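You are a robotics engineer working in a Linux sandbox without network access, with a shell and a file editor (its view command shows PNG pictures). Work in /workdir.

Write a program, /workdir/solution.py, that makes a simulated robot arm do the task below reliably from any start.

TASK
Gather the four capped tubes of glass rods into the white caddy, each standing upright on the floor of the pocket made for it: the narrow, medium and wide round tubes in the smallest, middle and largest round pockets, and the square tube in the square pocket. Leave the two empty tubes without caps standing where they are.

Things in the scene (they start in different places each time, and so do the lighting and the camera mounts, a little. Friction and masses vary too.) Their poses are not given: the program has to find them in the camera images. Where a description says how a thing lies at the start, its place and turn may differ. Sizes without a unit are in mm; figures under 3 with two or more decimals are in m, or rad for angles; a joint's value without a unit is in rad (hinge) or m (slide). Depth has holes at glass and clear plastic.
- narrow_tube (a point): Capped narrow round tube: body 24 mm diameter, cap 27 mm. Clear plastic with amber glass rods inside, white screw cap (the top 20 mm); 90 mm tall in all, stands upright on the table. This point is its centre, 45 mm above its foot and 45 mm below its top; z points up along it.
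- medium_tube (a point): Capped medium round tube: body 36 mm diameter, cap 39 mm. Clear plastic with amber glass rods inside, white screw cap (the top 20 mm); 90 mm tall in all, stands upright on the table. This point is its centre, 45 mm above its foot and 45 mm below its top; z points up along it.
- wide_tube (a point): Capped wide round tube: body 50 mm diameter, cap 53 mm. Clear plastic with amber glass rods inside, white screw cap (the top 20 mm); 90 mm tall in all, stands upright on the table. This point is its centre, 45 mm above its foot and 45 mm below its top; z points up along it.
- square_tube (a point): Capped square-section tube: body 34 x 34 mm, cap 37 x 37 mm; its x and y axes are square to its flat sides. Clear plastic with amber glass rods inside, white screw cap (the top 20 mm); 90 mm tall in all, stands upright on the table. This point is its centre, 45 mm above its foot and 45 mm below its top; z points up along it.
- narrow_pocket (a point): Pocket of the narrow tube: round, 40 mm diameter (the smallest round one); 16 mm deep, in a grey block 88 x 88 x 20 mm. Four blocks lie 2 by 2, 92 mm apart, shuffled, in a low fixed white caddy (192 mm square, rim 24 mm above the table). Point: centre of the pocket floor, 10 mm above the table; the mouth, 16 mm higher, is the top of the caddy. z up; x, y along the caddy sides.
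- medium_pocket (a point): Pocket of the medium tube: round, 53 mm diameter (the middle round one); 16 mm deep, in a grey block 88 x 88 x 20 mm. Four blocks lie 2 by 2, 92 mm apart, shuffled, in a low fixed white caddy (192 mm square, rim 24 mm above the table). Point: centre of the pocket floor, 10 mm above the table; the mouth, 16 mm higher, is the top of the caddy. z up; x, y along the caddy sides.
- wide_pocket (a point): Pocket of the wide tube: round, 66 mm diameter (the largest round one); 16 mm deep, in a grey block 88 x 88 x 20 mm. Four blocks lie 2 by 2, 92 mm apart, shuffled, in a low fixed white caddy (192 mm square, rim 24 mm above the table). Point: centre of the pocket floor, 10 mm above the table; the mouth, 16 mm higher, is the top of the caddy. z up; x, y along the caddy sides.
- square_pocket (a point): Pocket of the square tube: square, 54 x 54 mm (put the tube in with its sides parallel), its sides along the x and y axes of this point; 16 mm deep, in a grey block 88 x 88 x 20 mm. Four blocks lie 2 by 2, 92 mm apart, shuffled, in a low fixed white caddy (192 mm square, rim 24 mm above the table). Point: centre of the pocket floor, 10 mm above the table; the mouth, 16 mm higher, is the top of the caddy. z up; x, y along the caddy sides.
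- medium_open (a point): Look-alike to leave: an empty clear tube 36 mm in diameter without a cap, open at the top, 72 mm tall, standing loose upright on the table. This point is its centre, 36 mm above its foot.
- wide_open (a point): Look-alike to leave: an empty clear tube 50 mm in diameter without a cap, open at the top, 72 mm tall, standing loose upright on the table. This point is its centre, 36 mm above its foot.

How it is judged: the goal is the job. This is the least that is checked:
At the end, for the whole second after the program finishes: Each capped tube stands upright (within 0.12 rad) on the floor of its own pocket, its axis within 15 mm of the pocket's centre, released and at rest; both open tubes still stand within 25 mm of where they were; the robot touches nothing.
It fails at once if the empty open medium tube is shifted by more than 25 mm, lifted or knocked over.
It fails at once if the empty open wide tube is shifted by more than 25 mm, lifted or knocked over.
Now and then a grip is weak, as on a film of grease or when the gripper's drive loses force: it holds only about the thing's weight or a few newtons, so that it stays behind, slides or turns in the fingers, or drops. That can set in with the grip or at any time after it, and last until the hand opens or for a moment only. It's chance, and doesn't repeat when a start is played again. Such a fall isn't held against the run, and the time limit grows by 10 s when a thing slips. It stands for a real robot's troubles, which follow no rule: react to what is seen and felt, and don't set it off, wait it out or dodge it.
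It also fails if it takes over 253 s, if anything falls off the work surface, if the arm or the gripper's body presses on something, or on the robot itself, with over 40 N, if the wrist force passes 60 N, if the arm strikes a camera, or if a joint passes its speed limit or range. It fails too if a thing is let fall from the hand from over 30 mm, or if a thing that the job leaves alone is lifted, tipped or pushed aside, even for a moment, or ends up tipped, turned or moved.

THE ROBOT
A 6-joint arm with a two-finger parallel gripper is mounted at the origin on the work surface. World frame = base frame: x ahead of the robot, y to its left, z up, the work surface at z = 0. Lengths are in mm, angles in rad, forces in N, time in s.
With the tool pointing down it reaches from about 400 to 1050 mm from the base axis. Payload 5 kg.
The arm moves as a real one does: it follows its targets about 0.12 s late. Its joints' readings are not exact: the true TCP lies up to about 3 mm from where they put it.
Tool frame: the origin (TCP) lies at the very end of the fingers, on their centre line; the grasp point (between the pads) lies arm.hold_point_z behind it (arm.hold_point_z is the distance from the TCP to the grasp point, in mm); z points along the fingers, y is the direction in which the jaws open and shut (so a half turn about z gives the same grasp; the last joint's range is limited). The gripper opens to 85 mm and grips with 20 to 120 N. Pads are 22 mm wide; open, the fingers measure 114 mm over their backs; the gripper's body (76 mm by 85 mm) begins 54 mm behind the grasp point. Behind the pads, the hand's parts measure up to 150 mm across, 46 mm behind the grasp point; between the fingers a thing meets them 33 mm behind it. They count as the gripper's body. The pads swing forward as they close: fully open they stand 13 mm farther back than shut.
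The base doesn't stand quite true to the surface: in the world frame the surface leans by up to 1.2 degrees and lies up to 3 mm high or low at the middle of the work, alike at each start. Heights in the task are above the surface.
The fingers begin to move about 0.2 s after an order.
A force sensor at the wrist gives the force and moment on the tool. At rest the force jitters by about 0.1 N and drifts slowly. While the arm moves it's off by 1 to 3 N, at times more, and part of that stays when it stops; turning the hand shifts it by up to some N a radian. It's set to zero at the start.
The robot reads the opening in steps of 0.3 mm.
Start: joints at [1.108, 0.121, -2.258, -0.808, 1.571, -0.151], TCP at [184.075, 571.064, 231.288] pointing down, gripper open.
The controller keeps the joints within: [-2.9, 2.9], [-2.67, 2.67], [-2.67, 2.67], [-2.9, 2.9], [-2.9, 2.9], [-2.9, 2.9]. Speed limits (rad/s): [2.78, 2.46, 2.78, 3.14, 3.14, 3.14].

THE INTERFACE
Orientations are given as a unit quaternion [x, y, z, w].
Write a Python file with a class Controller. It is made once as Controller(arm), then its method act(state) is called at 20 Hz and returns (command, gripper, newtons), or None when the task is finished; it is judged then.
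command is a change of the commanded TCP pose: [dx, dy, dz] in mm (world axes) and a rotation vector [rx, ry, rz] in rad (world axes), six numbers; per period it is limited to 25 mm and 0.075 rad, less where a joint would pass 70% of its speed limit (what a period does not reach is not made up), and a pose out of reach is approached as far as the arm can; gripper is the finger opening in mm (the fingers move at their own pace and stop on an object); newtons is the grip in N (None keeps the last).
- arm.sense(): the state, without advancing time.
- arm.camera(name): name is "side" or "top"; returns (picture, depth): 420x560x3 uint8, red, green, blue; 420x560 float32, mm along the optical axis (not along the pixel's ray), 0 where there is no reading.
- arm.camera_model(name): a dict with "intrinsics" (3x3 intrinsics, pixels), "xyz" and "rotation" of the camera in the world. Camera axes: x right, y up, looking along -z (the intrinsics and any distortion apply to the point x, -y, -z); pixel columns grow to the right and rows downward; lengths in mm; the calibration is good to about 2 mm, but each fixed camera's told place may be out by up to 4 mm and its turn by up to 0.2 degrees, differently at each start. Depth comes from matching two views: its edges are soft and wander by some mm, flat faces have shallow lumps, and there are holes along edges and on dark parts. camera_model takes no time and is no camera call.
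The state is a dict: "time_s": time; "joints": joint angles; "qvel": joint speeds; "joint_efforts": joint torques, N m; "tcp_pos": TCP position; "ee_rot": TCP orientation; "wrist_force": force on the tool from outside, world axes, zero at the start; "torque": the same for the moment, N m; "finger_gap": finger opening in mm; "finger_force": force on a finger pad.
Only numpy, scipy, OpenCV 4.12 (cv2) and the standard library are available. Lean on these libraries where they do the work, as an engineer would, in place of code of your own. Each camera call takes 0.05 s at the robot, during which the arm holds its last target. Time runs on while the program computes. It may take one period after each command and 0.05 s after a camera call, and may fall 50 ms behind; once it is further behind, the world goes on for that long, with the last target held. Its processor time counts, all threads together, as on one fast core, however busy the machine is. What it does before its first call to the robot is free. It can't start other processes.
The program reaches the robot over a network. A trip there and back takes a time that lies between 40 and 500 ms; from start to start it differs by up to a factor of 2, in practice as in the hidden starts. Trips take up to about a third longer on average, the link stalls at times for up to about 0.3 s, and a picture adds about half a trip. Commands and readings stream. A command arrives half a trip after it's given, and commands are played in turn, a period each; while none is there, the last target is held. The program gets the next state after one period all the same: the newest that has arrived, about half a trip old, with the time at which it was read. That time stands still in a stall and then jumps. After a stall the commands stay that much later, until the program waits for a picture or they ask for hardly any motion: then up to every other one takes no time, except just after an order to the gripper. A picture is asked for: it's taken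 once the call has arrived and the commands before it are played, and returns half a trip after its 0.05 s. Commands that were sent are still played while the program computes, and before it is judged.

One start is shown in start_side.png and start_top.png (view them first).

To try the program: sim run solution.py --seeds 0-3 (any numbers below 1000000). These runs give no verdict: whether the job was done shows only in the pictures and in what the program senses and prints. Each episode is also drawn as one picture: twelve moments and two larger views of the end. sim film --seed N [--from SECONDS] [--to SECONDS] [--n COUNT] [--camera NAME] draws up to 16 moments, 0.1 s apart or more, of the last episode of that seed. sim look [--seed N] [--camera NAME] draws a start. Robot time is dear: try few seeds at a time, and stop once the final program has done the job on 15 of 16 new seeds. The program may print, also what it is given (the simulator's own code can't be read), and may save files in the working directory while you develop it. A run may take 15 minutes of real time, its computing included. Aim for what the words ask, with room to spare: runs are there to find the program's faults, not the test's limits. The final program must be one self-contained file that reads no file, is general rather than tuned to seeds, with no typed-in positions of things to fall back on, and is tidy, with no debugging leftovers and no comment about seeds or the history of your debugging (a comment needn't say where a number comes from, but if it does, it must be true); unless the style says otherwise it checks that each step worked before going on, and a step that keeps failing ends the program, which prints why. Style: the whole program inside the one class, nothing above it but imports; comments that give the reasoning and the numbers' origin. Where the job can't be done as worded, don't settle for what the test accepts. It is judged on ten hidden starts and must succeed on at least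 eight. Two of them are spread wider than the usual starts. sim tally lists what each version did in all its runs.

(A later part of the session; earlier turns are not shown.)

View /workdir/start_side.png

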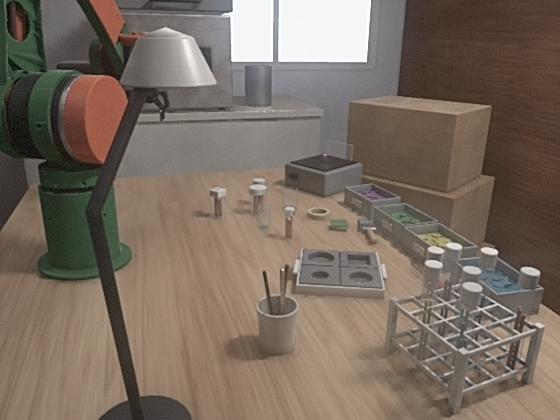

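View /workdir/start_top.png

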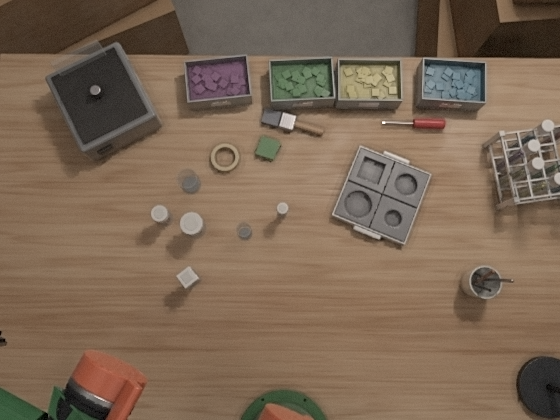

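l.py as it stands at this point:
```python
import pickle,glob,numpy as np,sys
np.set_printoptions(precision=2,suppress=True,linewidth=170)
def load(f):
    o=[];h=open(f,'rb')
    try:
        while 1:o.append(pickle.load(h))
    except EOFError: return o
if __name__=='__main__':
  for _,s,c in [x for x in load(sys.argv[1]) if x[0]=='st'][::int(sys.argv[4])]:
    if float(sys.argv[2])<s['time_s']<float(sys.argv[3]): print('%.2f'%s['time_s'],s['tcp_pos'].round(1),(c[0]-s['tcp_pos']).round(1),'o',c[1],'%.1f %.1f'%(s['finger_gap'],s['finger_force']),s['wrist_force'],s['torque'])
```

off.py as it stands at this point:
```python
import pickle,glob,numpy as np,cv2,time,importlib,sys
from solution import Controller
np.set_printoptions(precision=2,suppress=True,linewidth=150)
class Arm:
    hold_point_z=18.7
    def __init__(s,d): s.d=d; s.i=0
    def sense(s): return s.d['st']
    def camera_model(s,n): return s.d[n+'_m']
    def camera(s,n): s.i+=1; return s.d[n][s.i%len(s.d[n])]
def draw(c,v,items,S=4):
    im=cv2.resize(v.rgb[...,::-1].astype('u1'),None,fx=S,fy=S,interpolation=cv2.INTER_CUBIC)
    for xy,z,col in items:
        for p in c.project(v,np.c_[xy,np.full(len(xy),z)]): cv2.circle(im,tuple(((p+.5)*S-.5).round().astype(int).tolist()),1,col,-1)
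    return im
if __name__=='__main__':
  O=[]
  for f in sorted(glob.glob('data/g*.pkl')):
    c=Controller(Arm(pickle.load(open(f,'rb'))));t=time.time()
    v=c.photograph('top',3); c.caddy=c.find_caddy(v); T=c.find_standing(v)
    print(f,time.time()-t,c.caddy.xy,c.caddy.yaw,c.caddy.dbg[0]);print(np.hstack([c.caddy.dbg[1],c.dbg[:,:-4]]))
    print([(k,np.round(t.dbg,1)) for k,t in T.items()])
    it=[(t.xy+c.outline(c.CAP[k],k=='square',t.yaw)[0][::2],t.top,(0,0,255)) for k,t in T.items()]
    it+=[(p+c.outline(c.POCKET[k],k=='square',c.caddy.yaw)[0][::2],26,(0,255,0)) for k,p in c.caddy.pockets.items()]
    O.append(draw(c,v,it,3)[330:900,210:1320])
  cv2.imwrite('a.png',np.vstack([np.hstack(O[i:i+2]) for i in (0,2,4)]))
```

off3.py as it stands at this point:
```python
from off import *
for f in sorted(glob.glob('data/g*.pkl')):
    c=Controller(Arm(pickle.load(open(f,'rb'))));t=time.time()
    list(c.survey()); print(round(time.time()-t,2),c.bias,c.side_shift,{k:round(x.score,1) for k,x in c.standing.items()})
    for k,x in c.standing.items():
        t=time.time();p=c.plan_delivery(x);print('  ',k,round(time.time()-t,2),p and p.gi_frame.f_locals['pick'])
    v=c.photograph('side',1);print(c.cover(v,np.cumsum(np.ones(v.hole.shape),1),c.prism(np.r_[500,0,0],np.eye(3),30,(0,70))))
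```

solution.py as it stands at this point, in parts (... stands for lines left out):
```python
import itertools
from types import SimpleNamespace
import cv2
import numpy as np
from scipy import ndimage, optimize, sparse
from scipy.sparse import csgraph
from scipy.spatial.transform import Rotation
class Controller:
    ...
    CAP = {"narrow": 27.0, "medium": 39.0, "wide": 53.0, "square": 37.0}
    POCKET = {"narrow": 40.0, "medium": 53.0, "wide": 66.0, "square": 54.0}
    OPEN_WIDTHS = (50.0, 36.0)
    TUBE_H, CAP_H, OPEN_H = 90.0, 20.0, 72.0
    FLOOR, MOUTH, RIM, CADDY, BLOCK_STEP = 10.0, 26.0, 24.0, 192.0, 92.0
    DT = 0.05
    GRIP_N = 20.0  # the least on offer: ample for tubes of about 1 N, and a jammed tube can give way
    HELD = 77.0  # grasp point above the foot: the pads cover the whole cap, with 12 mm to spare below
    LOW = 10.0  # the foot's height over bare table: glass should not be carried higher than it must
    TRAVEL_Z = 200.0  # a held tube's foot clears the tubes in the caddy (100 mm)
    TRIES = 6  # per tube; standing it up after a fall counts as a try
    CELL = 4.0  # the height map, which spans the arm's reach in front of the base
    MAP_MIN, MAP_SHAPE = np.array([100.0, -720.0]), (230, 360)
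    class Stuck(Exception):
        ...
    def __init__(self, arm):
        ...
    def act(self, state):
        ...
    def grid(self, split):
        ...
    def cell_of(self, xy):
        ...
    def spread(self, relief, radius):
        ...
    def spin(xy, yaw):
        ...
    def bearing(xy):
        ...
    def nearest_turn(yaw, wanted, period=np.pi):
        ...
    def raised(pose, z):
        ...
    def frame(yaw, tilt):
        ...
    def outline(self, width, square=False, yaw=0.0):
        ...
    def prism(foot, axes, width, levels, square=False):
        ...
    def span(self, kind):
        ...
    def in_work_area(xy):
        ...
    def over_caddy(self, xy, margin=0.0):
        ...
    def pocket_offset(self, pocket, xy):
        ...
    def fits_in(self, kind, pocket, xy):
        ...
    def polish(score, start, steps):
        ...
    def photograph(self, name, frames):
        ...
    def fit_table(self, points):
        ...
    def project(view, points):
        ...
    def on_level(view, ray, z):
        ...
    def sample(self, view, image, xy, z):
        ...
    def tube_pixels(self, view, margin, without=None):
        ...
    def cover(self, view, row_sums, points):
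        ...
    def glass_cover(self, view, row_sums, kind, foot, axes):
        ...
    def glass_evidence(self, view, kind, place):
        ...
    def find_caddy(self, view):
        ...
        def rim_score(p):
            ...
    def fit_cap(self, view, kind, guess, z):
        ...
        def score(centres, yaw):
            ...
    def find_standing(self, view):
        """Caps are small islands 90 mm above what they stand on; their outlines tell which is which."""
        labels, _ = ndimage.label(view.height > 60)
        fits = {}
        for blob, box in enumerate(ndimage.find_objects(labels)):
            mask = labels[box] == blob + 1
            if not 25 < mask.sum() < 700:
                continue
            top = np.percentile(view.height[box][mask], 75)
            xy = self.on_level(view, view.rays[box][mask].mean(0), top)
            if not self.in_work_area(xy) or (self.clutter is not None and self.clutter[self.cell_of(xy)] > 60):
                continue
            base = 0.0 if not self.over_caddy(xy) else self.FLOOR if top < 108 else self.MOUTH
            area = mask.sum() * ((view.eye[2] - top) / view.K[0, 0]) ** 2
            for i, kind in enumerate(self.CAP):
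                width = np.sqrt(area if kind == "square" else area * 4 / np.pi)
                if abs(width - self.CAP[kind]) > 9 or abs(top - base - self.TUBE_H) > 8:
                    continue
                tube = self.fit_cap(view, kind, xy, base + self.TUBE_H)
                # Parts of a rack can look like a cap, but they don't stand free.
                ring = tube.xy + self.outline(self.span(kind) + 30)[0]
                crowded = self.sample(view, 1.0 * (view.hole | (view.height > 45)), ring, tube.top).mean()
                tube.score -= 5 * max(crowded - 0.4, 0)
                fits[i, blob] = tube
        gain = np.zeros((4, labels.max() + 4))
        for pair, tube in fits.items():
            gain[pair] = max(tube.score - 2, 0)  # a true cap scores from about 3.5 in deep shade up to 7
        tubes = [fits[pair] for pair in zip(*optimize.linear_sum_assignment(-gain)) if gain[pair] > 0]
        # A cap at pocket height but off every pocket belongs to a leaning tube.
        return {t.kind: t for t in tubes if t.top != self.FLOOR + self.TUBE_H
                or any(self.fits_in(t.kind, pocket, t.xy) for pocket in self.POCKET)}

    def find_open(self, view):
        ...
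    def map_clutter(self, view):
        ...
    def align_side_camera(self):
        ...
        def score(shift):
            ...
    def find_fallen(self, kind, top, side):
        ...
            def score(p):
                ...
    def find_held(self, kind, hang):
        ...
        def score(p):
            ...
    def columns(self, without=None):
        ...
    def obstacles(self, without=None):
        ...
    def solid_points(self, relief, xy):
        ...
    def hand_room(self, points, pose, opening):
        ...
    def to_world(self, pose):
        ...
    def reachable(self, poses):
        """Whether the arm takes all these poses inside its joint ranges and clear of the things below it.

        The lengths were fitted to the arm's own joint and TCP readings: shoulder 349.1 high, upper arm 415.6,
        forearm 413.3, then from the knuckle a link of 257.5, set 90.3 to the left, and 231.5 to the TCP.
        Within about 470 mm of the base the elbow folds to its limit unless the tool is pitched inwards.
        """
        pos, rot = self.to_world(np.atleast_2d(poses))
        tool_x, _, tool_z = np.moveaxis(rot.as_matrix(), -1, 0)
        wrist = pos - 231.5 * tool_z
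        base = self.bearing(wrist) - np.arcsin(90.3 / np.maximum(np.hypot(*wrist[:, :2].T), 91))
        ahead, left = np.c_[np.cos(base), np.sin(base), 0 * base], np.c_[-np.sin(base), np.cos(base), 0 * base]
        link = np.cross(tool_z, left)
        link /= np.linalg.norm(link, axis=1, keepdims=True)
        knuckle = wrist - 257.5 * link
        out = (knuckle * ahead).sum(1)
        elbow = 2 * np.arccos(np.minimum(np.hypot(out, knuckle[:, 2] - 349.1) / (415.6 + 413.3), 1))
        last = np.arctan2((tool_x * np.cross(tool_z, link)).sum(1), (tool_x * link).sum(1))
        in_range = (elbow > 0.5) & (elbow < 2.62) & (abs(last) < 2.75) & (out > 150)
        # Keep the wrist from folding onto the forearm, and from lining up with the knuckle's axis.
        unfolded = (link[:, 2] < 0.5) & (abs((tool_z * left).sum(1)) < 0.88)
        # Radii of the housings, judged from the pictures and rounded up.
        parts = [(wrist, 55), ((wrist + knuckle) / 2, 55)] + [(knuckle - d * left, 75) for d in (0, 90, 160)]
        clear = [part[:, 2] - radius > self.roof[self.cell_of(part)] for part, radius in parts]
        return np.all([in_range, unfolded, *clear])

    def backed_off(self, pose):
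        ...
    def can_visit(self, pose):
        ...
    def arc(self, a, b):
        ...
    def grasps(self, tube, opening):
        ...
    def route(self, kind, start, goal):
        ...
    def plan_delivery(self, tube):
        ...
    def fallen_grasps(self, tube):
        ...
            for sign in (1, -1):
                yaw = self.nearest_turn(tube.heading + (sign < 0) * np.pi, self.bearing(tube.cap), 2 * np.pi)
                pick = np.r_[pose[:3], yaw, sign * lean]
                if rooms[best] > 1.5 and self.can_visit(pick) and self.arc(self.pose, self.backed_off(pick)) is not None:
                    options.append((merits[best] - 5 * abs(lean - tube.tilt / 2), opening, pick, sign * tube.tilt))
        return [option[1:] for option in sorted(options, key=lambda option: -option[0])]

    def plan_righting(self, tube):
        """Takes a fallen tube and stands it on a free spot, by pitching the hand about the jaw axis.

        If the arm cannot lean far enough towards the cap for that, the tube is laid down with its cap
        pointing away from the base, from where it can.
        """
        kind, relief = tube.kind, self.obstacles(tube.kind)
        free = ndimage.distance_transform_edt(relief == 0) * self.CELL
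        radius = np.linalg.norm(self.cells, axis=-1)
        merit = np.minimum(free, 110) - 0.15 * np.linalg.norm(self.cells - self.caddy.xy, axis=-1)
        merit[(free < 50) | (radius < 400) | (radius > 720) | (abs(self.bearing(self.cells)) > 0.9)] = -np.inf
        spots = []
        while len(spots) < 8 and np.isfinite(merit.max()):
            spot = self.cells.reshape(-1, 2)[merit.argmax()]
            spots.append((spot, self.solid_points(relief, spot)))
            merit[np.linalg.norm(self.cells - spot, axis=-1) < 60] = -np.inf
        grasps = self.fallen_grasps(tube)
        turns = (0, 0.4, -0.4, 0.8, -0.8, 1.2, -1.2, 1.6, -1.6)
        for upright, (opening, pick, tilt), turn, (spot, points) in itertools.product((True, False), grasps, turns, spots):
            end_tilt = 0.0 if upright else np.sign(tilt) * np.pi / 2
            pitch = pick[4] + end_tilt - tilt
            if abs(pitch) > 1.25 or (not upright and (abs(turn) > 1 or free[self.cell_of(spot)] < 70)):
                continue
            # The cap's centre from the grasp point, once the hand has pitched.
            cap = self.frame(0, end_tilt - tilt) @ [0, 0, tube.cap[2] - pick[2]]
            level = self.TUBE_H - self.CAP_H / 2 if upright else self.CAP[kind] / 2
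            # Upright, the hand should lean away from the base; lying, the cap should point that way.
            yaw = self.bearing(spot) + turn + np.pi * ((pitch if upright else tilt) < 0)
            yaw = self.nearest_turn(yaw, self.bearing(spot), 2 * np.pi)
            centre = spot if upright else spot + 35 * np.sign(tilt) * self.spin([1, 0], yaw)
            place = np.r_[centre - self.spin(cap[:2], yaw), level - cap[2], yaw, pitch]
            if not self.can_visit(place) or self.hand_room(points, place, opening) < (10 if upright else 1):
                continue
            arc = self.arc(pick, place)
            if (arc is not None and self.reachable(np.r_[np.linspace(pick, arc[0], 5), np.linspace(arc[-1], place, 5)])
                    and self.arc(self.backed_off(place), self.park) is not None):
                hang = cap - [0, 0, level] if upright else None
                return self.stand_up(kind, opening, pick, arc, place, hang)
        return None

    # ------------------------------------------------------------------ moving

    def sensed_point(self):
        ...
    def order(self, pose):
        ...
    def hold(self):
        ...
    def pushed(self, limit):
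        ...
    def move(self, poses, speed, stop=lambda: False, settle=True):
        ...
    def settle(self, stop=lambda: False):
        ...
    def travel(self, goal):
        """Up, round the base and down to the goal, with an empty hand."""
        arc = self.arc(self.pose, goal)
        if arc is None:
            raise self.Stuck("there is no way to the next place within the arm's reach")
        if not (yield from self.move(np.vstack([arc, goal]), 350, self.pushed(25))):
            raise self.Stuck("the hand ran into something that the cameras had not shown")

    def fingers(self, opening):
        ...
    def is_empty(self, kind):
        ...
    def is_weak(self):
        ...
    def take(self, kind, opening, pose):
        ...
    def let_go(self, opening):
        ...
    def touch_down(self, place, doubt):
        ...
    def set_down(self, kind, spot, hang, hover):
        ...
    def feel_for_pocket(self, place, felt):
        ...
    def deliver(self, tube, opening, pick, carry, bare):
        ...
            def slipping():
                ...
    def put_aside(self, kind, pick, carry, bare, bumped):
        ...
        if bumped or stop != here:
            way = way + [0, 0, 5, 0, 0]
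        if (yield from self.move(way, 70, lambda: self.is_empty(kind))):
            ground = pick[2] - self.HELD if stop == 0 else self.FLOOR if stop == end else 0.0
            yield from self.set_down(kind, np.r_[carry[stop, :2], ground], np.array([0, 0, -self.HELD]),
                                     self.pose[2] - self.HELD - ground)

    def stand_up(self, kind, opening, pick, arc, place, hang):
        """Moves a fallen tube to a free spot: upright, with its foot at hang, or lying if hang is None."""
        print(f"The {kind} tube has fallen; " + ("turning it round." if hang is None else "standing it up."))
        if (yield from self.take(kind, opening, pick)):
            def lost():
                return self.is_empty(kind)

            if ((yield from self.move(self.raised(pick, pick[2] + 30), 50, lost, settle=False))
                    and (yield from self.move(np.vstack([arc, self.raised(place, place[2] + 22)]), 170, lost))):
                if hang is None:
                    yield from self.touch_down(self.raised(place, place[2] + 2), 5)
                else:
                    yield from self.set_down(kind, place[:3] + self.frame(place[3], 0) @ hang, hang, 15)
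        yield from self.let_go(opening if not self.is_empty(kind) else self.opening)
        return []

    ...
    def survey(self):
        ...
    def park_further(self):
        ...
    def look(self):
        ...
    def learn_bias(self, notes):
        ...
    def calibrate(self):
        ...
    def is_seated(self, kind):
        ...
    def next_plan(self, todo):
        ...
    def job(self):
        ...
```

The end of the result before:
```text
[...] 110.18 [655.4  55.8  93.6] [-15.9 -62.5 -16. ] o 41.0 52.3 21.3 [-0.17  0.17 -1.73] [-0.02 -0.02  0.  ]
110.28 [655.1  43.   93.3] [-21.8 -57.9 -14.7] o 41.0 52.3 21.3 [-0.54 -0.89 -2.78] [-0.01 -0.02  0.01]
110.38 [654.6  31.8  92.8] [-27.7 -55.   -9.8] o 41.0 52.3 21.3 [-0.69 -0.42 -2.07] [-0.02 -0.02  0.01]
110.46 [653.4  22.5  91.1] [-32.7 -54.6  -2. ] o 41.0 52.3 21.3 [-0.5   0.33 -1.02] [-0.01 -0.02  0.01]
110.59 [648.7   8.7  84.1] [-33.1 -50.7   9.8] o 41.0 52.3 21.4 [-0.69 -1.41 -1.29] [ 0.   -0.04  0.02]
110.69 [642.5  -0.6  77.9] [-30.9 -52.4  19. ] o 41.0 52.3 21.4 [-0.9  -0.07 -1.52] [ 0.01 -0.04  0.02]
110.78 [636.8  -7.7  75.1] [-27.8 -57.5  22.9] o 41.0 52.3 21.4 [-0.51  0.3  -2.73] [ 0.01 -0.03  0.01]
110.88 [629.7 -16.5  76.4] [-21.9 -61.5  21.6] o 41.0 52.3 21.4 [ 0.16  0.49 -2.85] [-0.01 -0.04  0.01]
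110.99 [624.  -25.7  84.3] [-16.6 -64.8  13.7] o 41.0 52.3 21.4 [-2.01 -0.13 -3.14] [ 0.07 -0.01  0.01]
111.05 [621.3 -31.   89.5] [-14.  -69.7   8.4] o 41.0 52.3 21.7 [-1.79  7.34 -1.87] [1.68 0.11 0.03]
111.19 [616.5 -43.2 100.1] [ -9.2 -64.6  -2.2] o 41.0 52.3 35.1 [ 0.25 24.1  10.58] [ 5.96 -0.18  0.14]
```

```bash
cd /workdir; cat > rep.py <<'E'
from l import *
import cv2,time
from solution import Controller
class Arm:
    hold_point_z=18.7
    def __init__(s,L): s.L=L; s.q=[]
    def sense(s): return next(x[1] for x in s.L if x[0]=='st')
    def camera(s,n): x=s.q.pop(0); assert x[1]==n; s.m=x[3]; return x[2]
    def camera_model(s,n): return s.m
def setup(f):
    L=load(f); groups=[[]];T=[0]
    for x in L:
        if x[0]=='pic': groups[-1].append(x)
        elif groups[-1]: groups.append([]);T.append(x[1]['time_s'])
    a=Arm(L);c=Controller(a);a.q=list(groups[0]);list(c.survey())
    return a,c,[(t,g) for t,g in zip(T[2:],groups[1:]) if g and g[0][1]=='top']
if __name__=='__main__':
  for f in sys.argv[1:]:
    a,c,G=setup(f);print(f)
    for t,g in G:
        a.q=list(g);top=c.photograph('top',2);c.standing=c.find_standing(top);c.fallen={}
        print(round(t),{k:(x.xy.round().tolist(),x.top,round(float(x.score),1)) for k,x in c.standing.items()})
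E
python3 rep.py data/r19717_16703.pkl data/r19717_16700.pkl
```

```text
data/r19717_16703.pkl
24 {'narrow': ([469.0, 118.0], 90.0, 5.2), 'medium': ([504.0, 66.0], 90.0, 5.2), 'wide': ([448.0, 202.0], 90.0, 5.5), 'square': ([460.0, 372.0], 90.0, 5.0)}
44 {'narrow': ([469.0, 118.0], 90.0, 5.2), 'medium': ([504.0, 66.0], 90.0, 5.2), 'wide': ([448.0, 202.0], 90.0, 5.5), 'square': ([354.0, -479.0], 90.0, 2.7)}
65 {'narrow': ([469.0, 118.0], 90.0, 5.2), 'medium': ([504.0, 66.0], 90.0, 5.2), 'square': ([354.0, -479.0], 90.0, 2.7)}
data/r19717_16700.pkl
24 {'narrow': ([523.0, 128.0], 90.0, 5.3), 'medium': ([587.0, 305.0], 90.0, 5.5), 'wide': ([661.0, 200.0], 90.0, 5.7), 'square': ([446.0, 247.0], 90.0, 5.5)}
49 {'narrow': ([523.0, 128.0], 90.0, 5.3), 'wide': ([661.0, 200.0], 90.0, 5.7), 'square': ([446.0, 246.0], 90.0, 5.5)}
80 {'narrow': ([523.0, 128.0], 90.0, 5.3), 'medium': ([377.0, -274.0], 90.0, 5.6), 'wide': ([661.0, 200.0], 90.0, 5.7), 'square': ([446.0, 247.0], 90.0, 5.5)}
100 {'narrow': ([523.0, 128.0], 90.0, 5.3), 'medium': ([377.0, -275.0], 90.0, 5.6), 'wide': ([661.0, 200.0], 90.0, 5.7), 'square': ([368.0, -481.0], 90.0, 2.9)}
```

```bash
cd /workdir; python3 - <<'E'
s=open('solution.py').read()
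s=s.replace('''            if not self.in_work_area(xy) or (self.clutter is not None and self.clutter[self.cell_of(xy)] > 60):
                continue
''','''            fixture = self.bare_height is not None and np.median(self.bare_height[box][mask]) > 50
            if fixture or not self.in_work_area(xy):
                continue
''').replace("max(tube.score - 2, 0)  # a true cap scores from about 3.5 in deep shade up to 7","max(tube.score - 3, 0)  # a true cap scores from 4 in deep shade up to 7")
open('solution.py','w').write(s)
E
cat > rep2.py <<'E'
from rep import *
for f,tt in (('data/r19717_16703.pkl',65),('data/r19717_16701.pkl',49),('data/r19717_16697.pkl',118),('data/r19717_16697.pkl',148)):
    a,c,G=setup(f);t,g=min(G,key=lambda x:abs(x[0]-tt));a.q=list(g);top=c.photograph('top',2);c.standing=c.find_standing(top);side=c.photograph('side',2)
    for k in c.CAP:
        if k not in c.standing:
            x=c.find_fallen(k,top,side);print(k,x)
            if x:c.fallen[k]=x
    c.roof=c.spread(c.obstacles(),70)
    for k,x in c.fallen.items():
        print(k,[(o,p.round(2).tolist()) for o,p,_ in c.fallen_grasps(x)])
        t=time.time();plan=c.plan_righting(x);print('  ->',round(time.time()-t,1),plan and [plan.gi_frame.f_locals[k] for k in('pick','place','hang')])
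E
python3 rep2.py
```

```text
wide namespace(kind='wide', cap=array([ 430.16, -114.24,   26.73]), heading=np.float64(4.1679133539154805), tilt=np.float64(1.5606161108133665))
square namespace(kind='square', cap=array([ 507.45, -142.86,   18.75]), heading=np.float64(3.721574932637393), tilt=np.float64(1.5488188494814223))
wide []
  -> 0.1 None
square []
  -> 0.1 None
narrow namespace(kind='narrow', cap=array([ 377.93, -112.17,   14.11]), heading=np.float64(4.47182924511746), tilt=np.float64(1.5445203253919946))
narrow []
  -> 0.1 None
wide namespace(kind='wide', cap=array([486.07, -39.45,  26.5 ]), heading=np.float64(1.8520647654820466), tilt=np.float64(1.5703866393783739))
square namespace(kind='square', cap=array([684.17, -42.24,  18.56]), heading=np.float64(1.6870965875700081), tilt=np.float64(1.5653248818230838))
wide [(77.0, [486.07, -39.45, 26.5, 1.85, 0.0]), (77.0, [486.07, -39.45, 26.5, -1.29, -0.0]), (77.0, [486.07, -39.45, 30.29, 1.85, -0.15]), (77.0, [486.07, -39.45, 30.29, -1.29, 0.15]), (77.0, [486.07, -39.45, 30.53, 1.85, -0.3]), (77.0, [486.07, -39.45, 30.53, -1.29, 0.3]), (77.0, [486.07, -39.45, 30.66, 1.85, -0.45]), (77.0, [486.07, -39.45, 30.66, -1.29, 0.45]), (77.0, [486.07, -39.45, 30.66, 1.85, -0.6]), (77.0, [486.07, -39.45, 30.66, -1.29, 0.6])]
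  -> 0.1 [array([486.07, -39.45,  26.5 ,   1.85,   0.  ]), array([ 591.88, -449.16,   26.5 ,   -0.65,    0.  ]), None]
square []
  -> 0.2 None
wide namespace(kind='wide', cap=array([ 592.3 , -448.4 ,   25.74]), heading=np.float64(5.643717533120514), tilt=np.float64(1.5547877915198467))
square namespace(kind='square', cap=array([683.64, -42.23,  18.52]), heading=np.float64(1.7021913577898644), tilt=np.float64(1.5685741714945194))
wide [(77.0, [592.3, -448.4, 29.17, -0.64, 0.0]), (77.0, [592.3, -448.4, 29.53, -0.64, -0.15])]
  -> 0.3 [array([ 592.3 , -448.4 ,   29.17,   -0.64,    0.  ]), array([ 591.92, -449.19,   29.92,   -0.65,    0.02]), None]
square []
  -> 0.2 None
```

```bash
cd /workdir; python3 - <<'E'
import re
s=open('solution.py').read()
def sub(name,new):
    global s
    m=re.search(r'(    @staticmethod\n)?    def '+name+r'\(.*?(?=\n    (@static|def |# ---)|\Z)',s,re.S)
    s=s[:m.start()]+new.strip('\n')+'\n'+s[m.end():]
sub('can_visit','''
    def way_up(self, pose):
        """Poses from this one up to travel height, or None. Near the base the elbow may need them to drift outwards."""
        way = np.linspace(pose, self.raised(pose, max(pose[2], self.TRAVEL_Z)), 8)
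        outward = np.outer(np.clip((way[:, 2] - pose[2] - 25) / 70, 0, 1), pose[:2] / np.hypot(*pose[:2]))
        for drift in (0, 40, 80, 120):
            way[:, :2] = pose[:2] + drift * outward
            roof = self.roof[self.cell_of(way)]
            if drift and np.any(outward.any(1) & (roof > 60) & (way[:, 2] < roof + 70)):  # only over low things
                return None
            if self.reachable(way):
                return way
        return None

    def can_visit(self, pose):
        return self.reachable(pose) and self.way_up(self.backed_off(pose)) is not None
''')
sub('arc','''
    def flight(self, start, goal):
        """Poses up from the start, round the base and down to the goal, or None. The arc bulges if it must."""
        up, down = self.way_up(start), self.way_up(goal)
        if up is None or down is None:
            return None
        a, b, t = up[-1], down[-1], np.linspace(0, 1, 20)
        arc = np.linspace(a, b, len(t))
        angle = np.linspace(self.bearing(a), self.bearing(b), len(t))
        radius = np.linspace(np.hypot(*a[:2]), np.hypot(*b[:2]), len(t))
        # Midway a leaning hand may swing the knuckle low, or the elbow may fold.
        for bulge, hump in itertools.product((0, 30, 70, 130, 220), (0, 90)):
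            shape = np.sin(np.pi * t) ** 0.7
            arc[:, :2] = (radius + bulge * shape)[:, None] * np.c_[np.cos(angle), np.sin(angle)]
            arc[:, 2] = np.linspace(a[2], b[2], len(t)) + hump * shape
            if self.reachable(arc):
                return np.vstack([up, arc, down[::-1]])
        return None
''')
sub('fallen_grasps','''
    def fallen_grasps(self, tube, relief):
        """Ways to take a fallen tube, best first, as (opening, pose, the tube's tilt towards the hand's heading)."""
        kind, axes = tube.kind, self.frame(tube.heading, tube.tilt)
        points = self.solid_points(relief, tube.cap[:2])
        wall = self.prism(tube.cap, axes, self.CAP[kind], np.arange(-80, 11, 10), kind == "square")
        options = []
        # By the cap if there is room, or else further down, leaning towards the cap by half the tilt if possible.
        for inset, lean in itertools.product((0, 12, 35), np.arange(-0.6, min(tube.tilt, 1.0) + 0.01, 0.15)):
            # The hand may be lifted off the ground, but the pads must still reach 5 mm below the tube's axis.
            depth = self.arm.hold_point_z * np.cos(lean) + 11 * abs(np.sin(lean))
            tries = []
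            for lift, spare in itertools.product(np.linspace(0, depth - 5, 4), (24, 12)):
                pose = np.r_[tube.cap - inset * axes[:, 2] + [0, 0, lift], tube.heading, lean]
                across, _, back = ((wall - pose[:3]) @ self.frame(tube.heading, lean)).T
                if np.all(back < np.where(abs(across) < 25, 30, 50)):  # short of the palm (33) and the body (54)
                    room = self.hand_room(points, pose, self.CAP[kind] + spare)
                    if room > 1.5:
                        tries.append((min(room, 8) - 0.1 * lift + 0.1 * spare, self.CAP[kind] + spare, pose))
            if not tries:
                continue
            merit, opening, pose = max(tries, key=lambda option: option[0])
            for sign in (1, -1):  # half a turn of the hand gives the same grasp
                yaw = self.nearest_turn(tube.heading + (sign < 0) * np.pi, self.bearing(tube.cap), 2 * np.pi)
                pick = np.r_[pose[:3], yaw, sign * lean]
                if self.can_visit(pick) and self.way_up(pick) is not None:
                    options.append((merit - 5 * abs(lean - tube.tilt / 2) - 0.1 * inset, opening, pick, sign * tube.tilt))
        return [option[1:] for option in sorted(options, key=lambda option: -option[0])]

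    def free_spots(self, relief):
        """Places on the bare table with room round them, above all from tall things, near the caddy if possible."""
        free, from_tall = (ndimage.distance_transform_edt(relief <= h) * self.CELL for h in (0, 60))
        radius = np.linalg.norm(self.cells, axis=-1)
        merit = np.minimum(free, 80) + np.minimum(from_tall, 220) / 2 - np.linalg.norm(self.cells - self.caddy.xy, axis=-1) / 8
        merit[(free < 50) | (radius < 410) | (radius > 720) | (abs(self.bearing(self.cells)) > 0.9)] = -np.inf
        spots = []
        while len(spots) < 8 and np.isfinite(merit.max()):
            spot = self.cells.reshape(-1, 2)[merit.argmax()]
            spots.append((spot, free.flat[merit.argmax()], self.solid_points(relief, spot)))
            merit[np.linalg.norm(self.cells - spot, axis=-1) < 80] = -np.inf
        return spots
''')
sub('plan_righting','''
    def plan_righting(self, tube):
        """Takes a fallen tube and stands it on a free spot, by pitching the hand about the jaw axis.

        If the hand cannot lean far enough towards the cap for that, the tube is first laid down with its
        cap pointing away from the base, where it can.
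        """
        kind, relief = tube.kind, self.obstacles(tube.kind)
        grasps, spots = self.fallen_grasps(tube, relief), self.free_spots(relief)
        turns = (0, 0.5, -0.5, 1.0, -1.0, 1.5, -1.5)
        for upright, (opening, pick, tilt), turn, (spot, free, points) in itertools.product(
                (True, False), grasps[:12], turns, spots):
            end_tilt = 0.0 if upright else np.sign(tilt) * np.pi / 2
            pitch = pick[4] + end_tilt - tilt
            if abs(pitch) > 1.45 or (not upright and free < 65):
                continue
            # Upright, the hand should lean away from the base; lying, the cap should point that way.
            yaw = self.bearing(spot) + turn + np.pi * ((pitch if upright else tilt) < 0)
            yaw = self.nearest_turn(yaw, self.bearing(spot), 2 * np.pi)
            # The cap's centre from the grasp point once the hand has pitched, and where it is to go.
            cap = self.frame(0, end_tilt - tilt) @ self.frame(pick[3], 0).T @ (tube.cap - pick[:3])
            if upright:
                goal = np.r_[spot, self.TUBE_H - self.CAP_H / 2]
            else:
                goal = np.r_[spot + 35 * np.sign(tilt) * self.spin([1, 0], yaw), self.CAP[kind] / 2]
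                second = np.r_[goal[:2], 32, yaw, np.sign(tilt) * 0.75]
                if not self.can_visit(second) or self.hand_room(points, second, self.CAP[kind] + 24) < 8:
                    continue
            place = np.r_[goal - self.frame(yaw, 0) @ cap, yaw, pitch]
            if not self.can_visit(place) or self.hand_room(points, place, opening) < (10 if upright else 1):
                continue
            way = self.flight(pick, self.raised(place, place[2] + 22))
            if all(w is not None for w in (way, self.flight(self.pose, self.backed_off(pick)),
                                           self.flight(self.backed_off(place), self.park))):
                return self.stand_up(kind, opening, pick, way, place, cap - [0, 0, goal[2]] if upright else None)
        return None
''')
s=s.replace('''        arc = self.arc(self.pose, goal)
        if arc is None:''','''        way = self.flight(self.pose, goal)
        if way is None:''').replace("self.move(np.vstack([arc, goal]), 350,","self.move(way, 350,")
s=s.replace('''        """Up, round the base and down to the goal, with an empty hand."""\n''','''        """Flies the empty hand to the goal."""\n''')
s=s.replace("def stand_up(self, kind, opening, pick, arc, place, hang)","def stand_up(self, kind, opening, pick, way, place, hang)")
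s=s.replace('''            if ((yield from self.move(self.raised(pick, pick[2] + 30), 50, lost, settle=False))
                    and (yield from self.move(np.vstack([arc, self.raised(place, place[2] + 22)]), 170, lost))):''','''            if (yield from self.move(way[:2], 50, lost, settle=False)) and (yield from self.move(way[2:], 170, lost)):''')
s=s.replace("part[:, 2] - radius > self.roof[self.cell_of(part)]","part[:, 2] - radius > np.maximum(self.roof[self.cell_of(part)], 15)")
open('solution.py','w').write(s)
E
sed -i 's/c.fallen_grasps(x)\])/c.fallen_grasps(x,c.obstacles(k))[:3]])/' rep2.py; python3 rep2.py
cat > mc.py <<'E'
from off import *
from types import SimpleNamespace as N
rng=np.random.default_rng(0);res=[]
for f in sorted(glob.glob('data/g*.pkl')):
    c=Controller(Arm(pickle.load(open(f,'rb'))));list(c.survey())
    for k in sorted(c.CAP,key=lambda k:np.linalg.norm(c.standing[k].xy-c.caddy.xy)):
        t=c.standing.pop(k);path,foot,bare=c.route(k,t.xy,c.caddy.pockets[k]);rel=c.obstacles(k);n=0
        for _ in range(200):
            p=path[rng.integers(len(path))]+rng.normal(0,30,2);h=rng.uniform(0,6.28);r=c.CAP[k]/2
            cap=np.r_[p+35*np.array([np.cos(h),np.sin(h)]),r];w=c.prism(cap,c.frame(h,np.pi/2),2*r,np.arange(-80,11,10))
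            hh=rel[c.cell_of(w)]
            if hh.max()>0:
                if hh.max()==26 and hh.mean()>22: cap[2]+=26
                else: continue
            c.fallen={k:N(kind=k,cap=cap,heading=h,tilt=np.pi/2)};c.roof=c.spread(c.obstacles(),70)
            t0=time.time();plan=c.plan_righting(c.fallen[k]);dt=time.time()-t0
            o='none' if plan is None else 'lay' if plan.gi_frame.f_locals['hang'] is None else 'up'
            res.append((o,dt))
            if o=='none':print(k,cap.round(),round(np.hypot(*cap[:2])),round(c.nearest_turn(h-c.bearing(cap),0,6.283),1),len(c.fallen_grasps(c.fallen[k],rel)),round(dt,1))
            n+=1
            if n==4:break
        c.fallen={};t.xy=c.caddy.pockets[k];t.top=100;c.standing[k]=t
from collections import Counter
print(Counter(o for o,_ in res),np.percentile([d for _,d in res],[50,90,100]))
E
python3 mc.py
```

```text
wide namespace(kind='wide', cap=array([ 430.16, -114.24,   26.73]), heading=np.float64(4.1679133539154805), tilt=np.float64(1.5606161108133665))
square namespace(kind='square', cap=array([ 507.45, -142.86,   18.75]), heading=np.float64(3.721574932637393), tilt=np.float64(1.5488188494814223))
wide [(65.0, [436.38, -103.97, 37.35, -2.12, -0.3]), (65.0, [436.38, -103.97, 37.35, 1.03, 0.3]), (65.0, [436.38, -103.97, 43.23, -2.12, -0.45])]
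  -> 0.2 [array([ 436.38, -103.97,   37.35,   -2.12,   -0.3 ]), array([ 645.48, -256.54,   37.24,   -0.38,   -0.29]), None]
square [(49.0, [536.72, -123.69, 34.6, -2.56, 0.45]), (49.0, [536.72, -123.69, 34.6, 0.58, -0.45]), (49.0, [536.72, -123.69, 28.72, -2.56, 0.3])]
  -> 0.2 [array([ 536.72, -123.69,   34.6 ,   -2.56,    0.45]), array([ 637.51, -238.32,   45.37,   -2.52,   -1.1 ]), array([ 16.62,  -0.  , -45.37])]
narrow namespace(kind='narrow', cap=array([ 377.93, -112.17,   14.11]), heading=np.float64(4.47182924511746), tilt=np.float64(1.5445203253919946))
narrow []
  -> 0.2 None
wide namespace(kind='wide', cap=array([486.07, -39.45,  26.5 ]), heading=np.float64(1.8520647654820466), tilt=np.float64(1.5703866393783739))
square namespace(kind='square', cap=array([684.17, -42.24,  18.56]), heading=np.float64(1.6870965875700081), tilt=np.float64(1.5653248818230838))
wide [(77.0, [486.07, -39.45, 26.5, 1.85, 0.0]), (77.0, [486.07, -39.45, 26.5, -1.29, -0.0]), (77.0, [489.4, -50.98, 31.87, 1.85, 0.3])]
  -> 0.3 [array([489.4 , -50.98,  31.87,   1.85,   0.3 ]), array([ 557.15, -412.55,   68.  ,    1.01,   -1.27]), array([  5.37,  -0.  , -68.  ])]
square []
  -> 0.2 None
wide namespace(kind='wide', cap=array([ 592.3 , -448.4 ,   25.74]), heading=np.float64(5.643717533120514), tilt=np.float64(1.5547877915198467))
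square namespace(kind='square', cap=array([683.64, -42.23,  18.52]), heading=np.float64(1.7021913577898644), tilt=np.float64(1.5685741714945194))
wide [(77.0, [592.3, -448.4, 30.31, -0.64, 0.0]), (77.0, [592.3, -448.4, 30.79, -0.64, -0.15]), (77.0, [582.67, -441.24, 30.12, -0.64, 0.0])]
  -> 0.3 [array([ 592.3 , -448.4 ,   30.31,   -0.64,    0.  ]), array([618.21, 139.73,  31.07,   0.22,   0.02]), None]
square []
  -> 0.2 None
square [513. 140.  18.] 532 0.3 0 0.1
wide [536. -58.  26.] 539 0.2 0 0.2
medium [415.  11.  20.] 415 1.7 0 0.2
narrow [ 514. -145.   40.] 534 2.8 0 0.3
narrow [ 491. -142.   14.] 511 0.9 0 0.2
Counter({'up': 81, 'lay': 10, 'none': 5}) [0.25 0.45 0.71]
```

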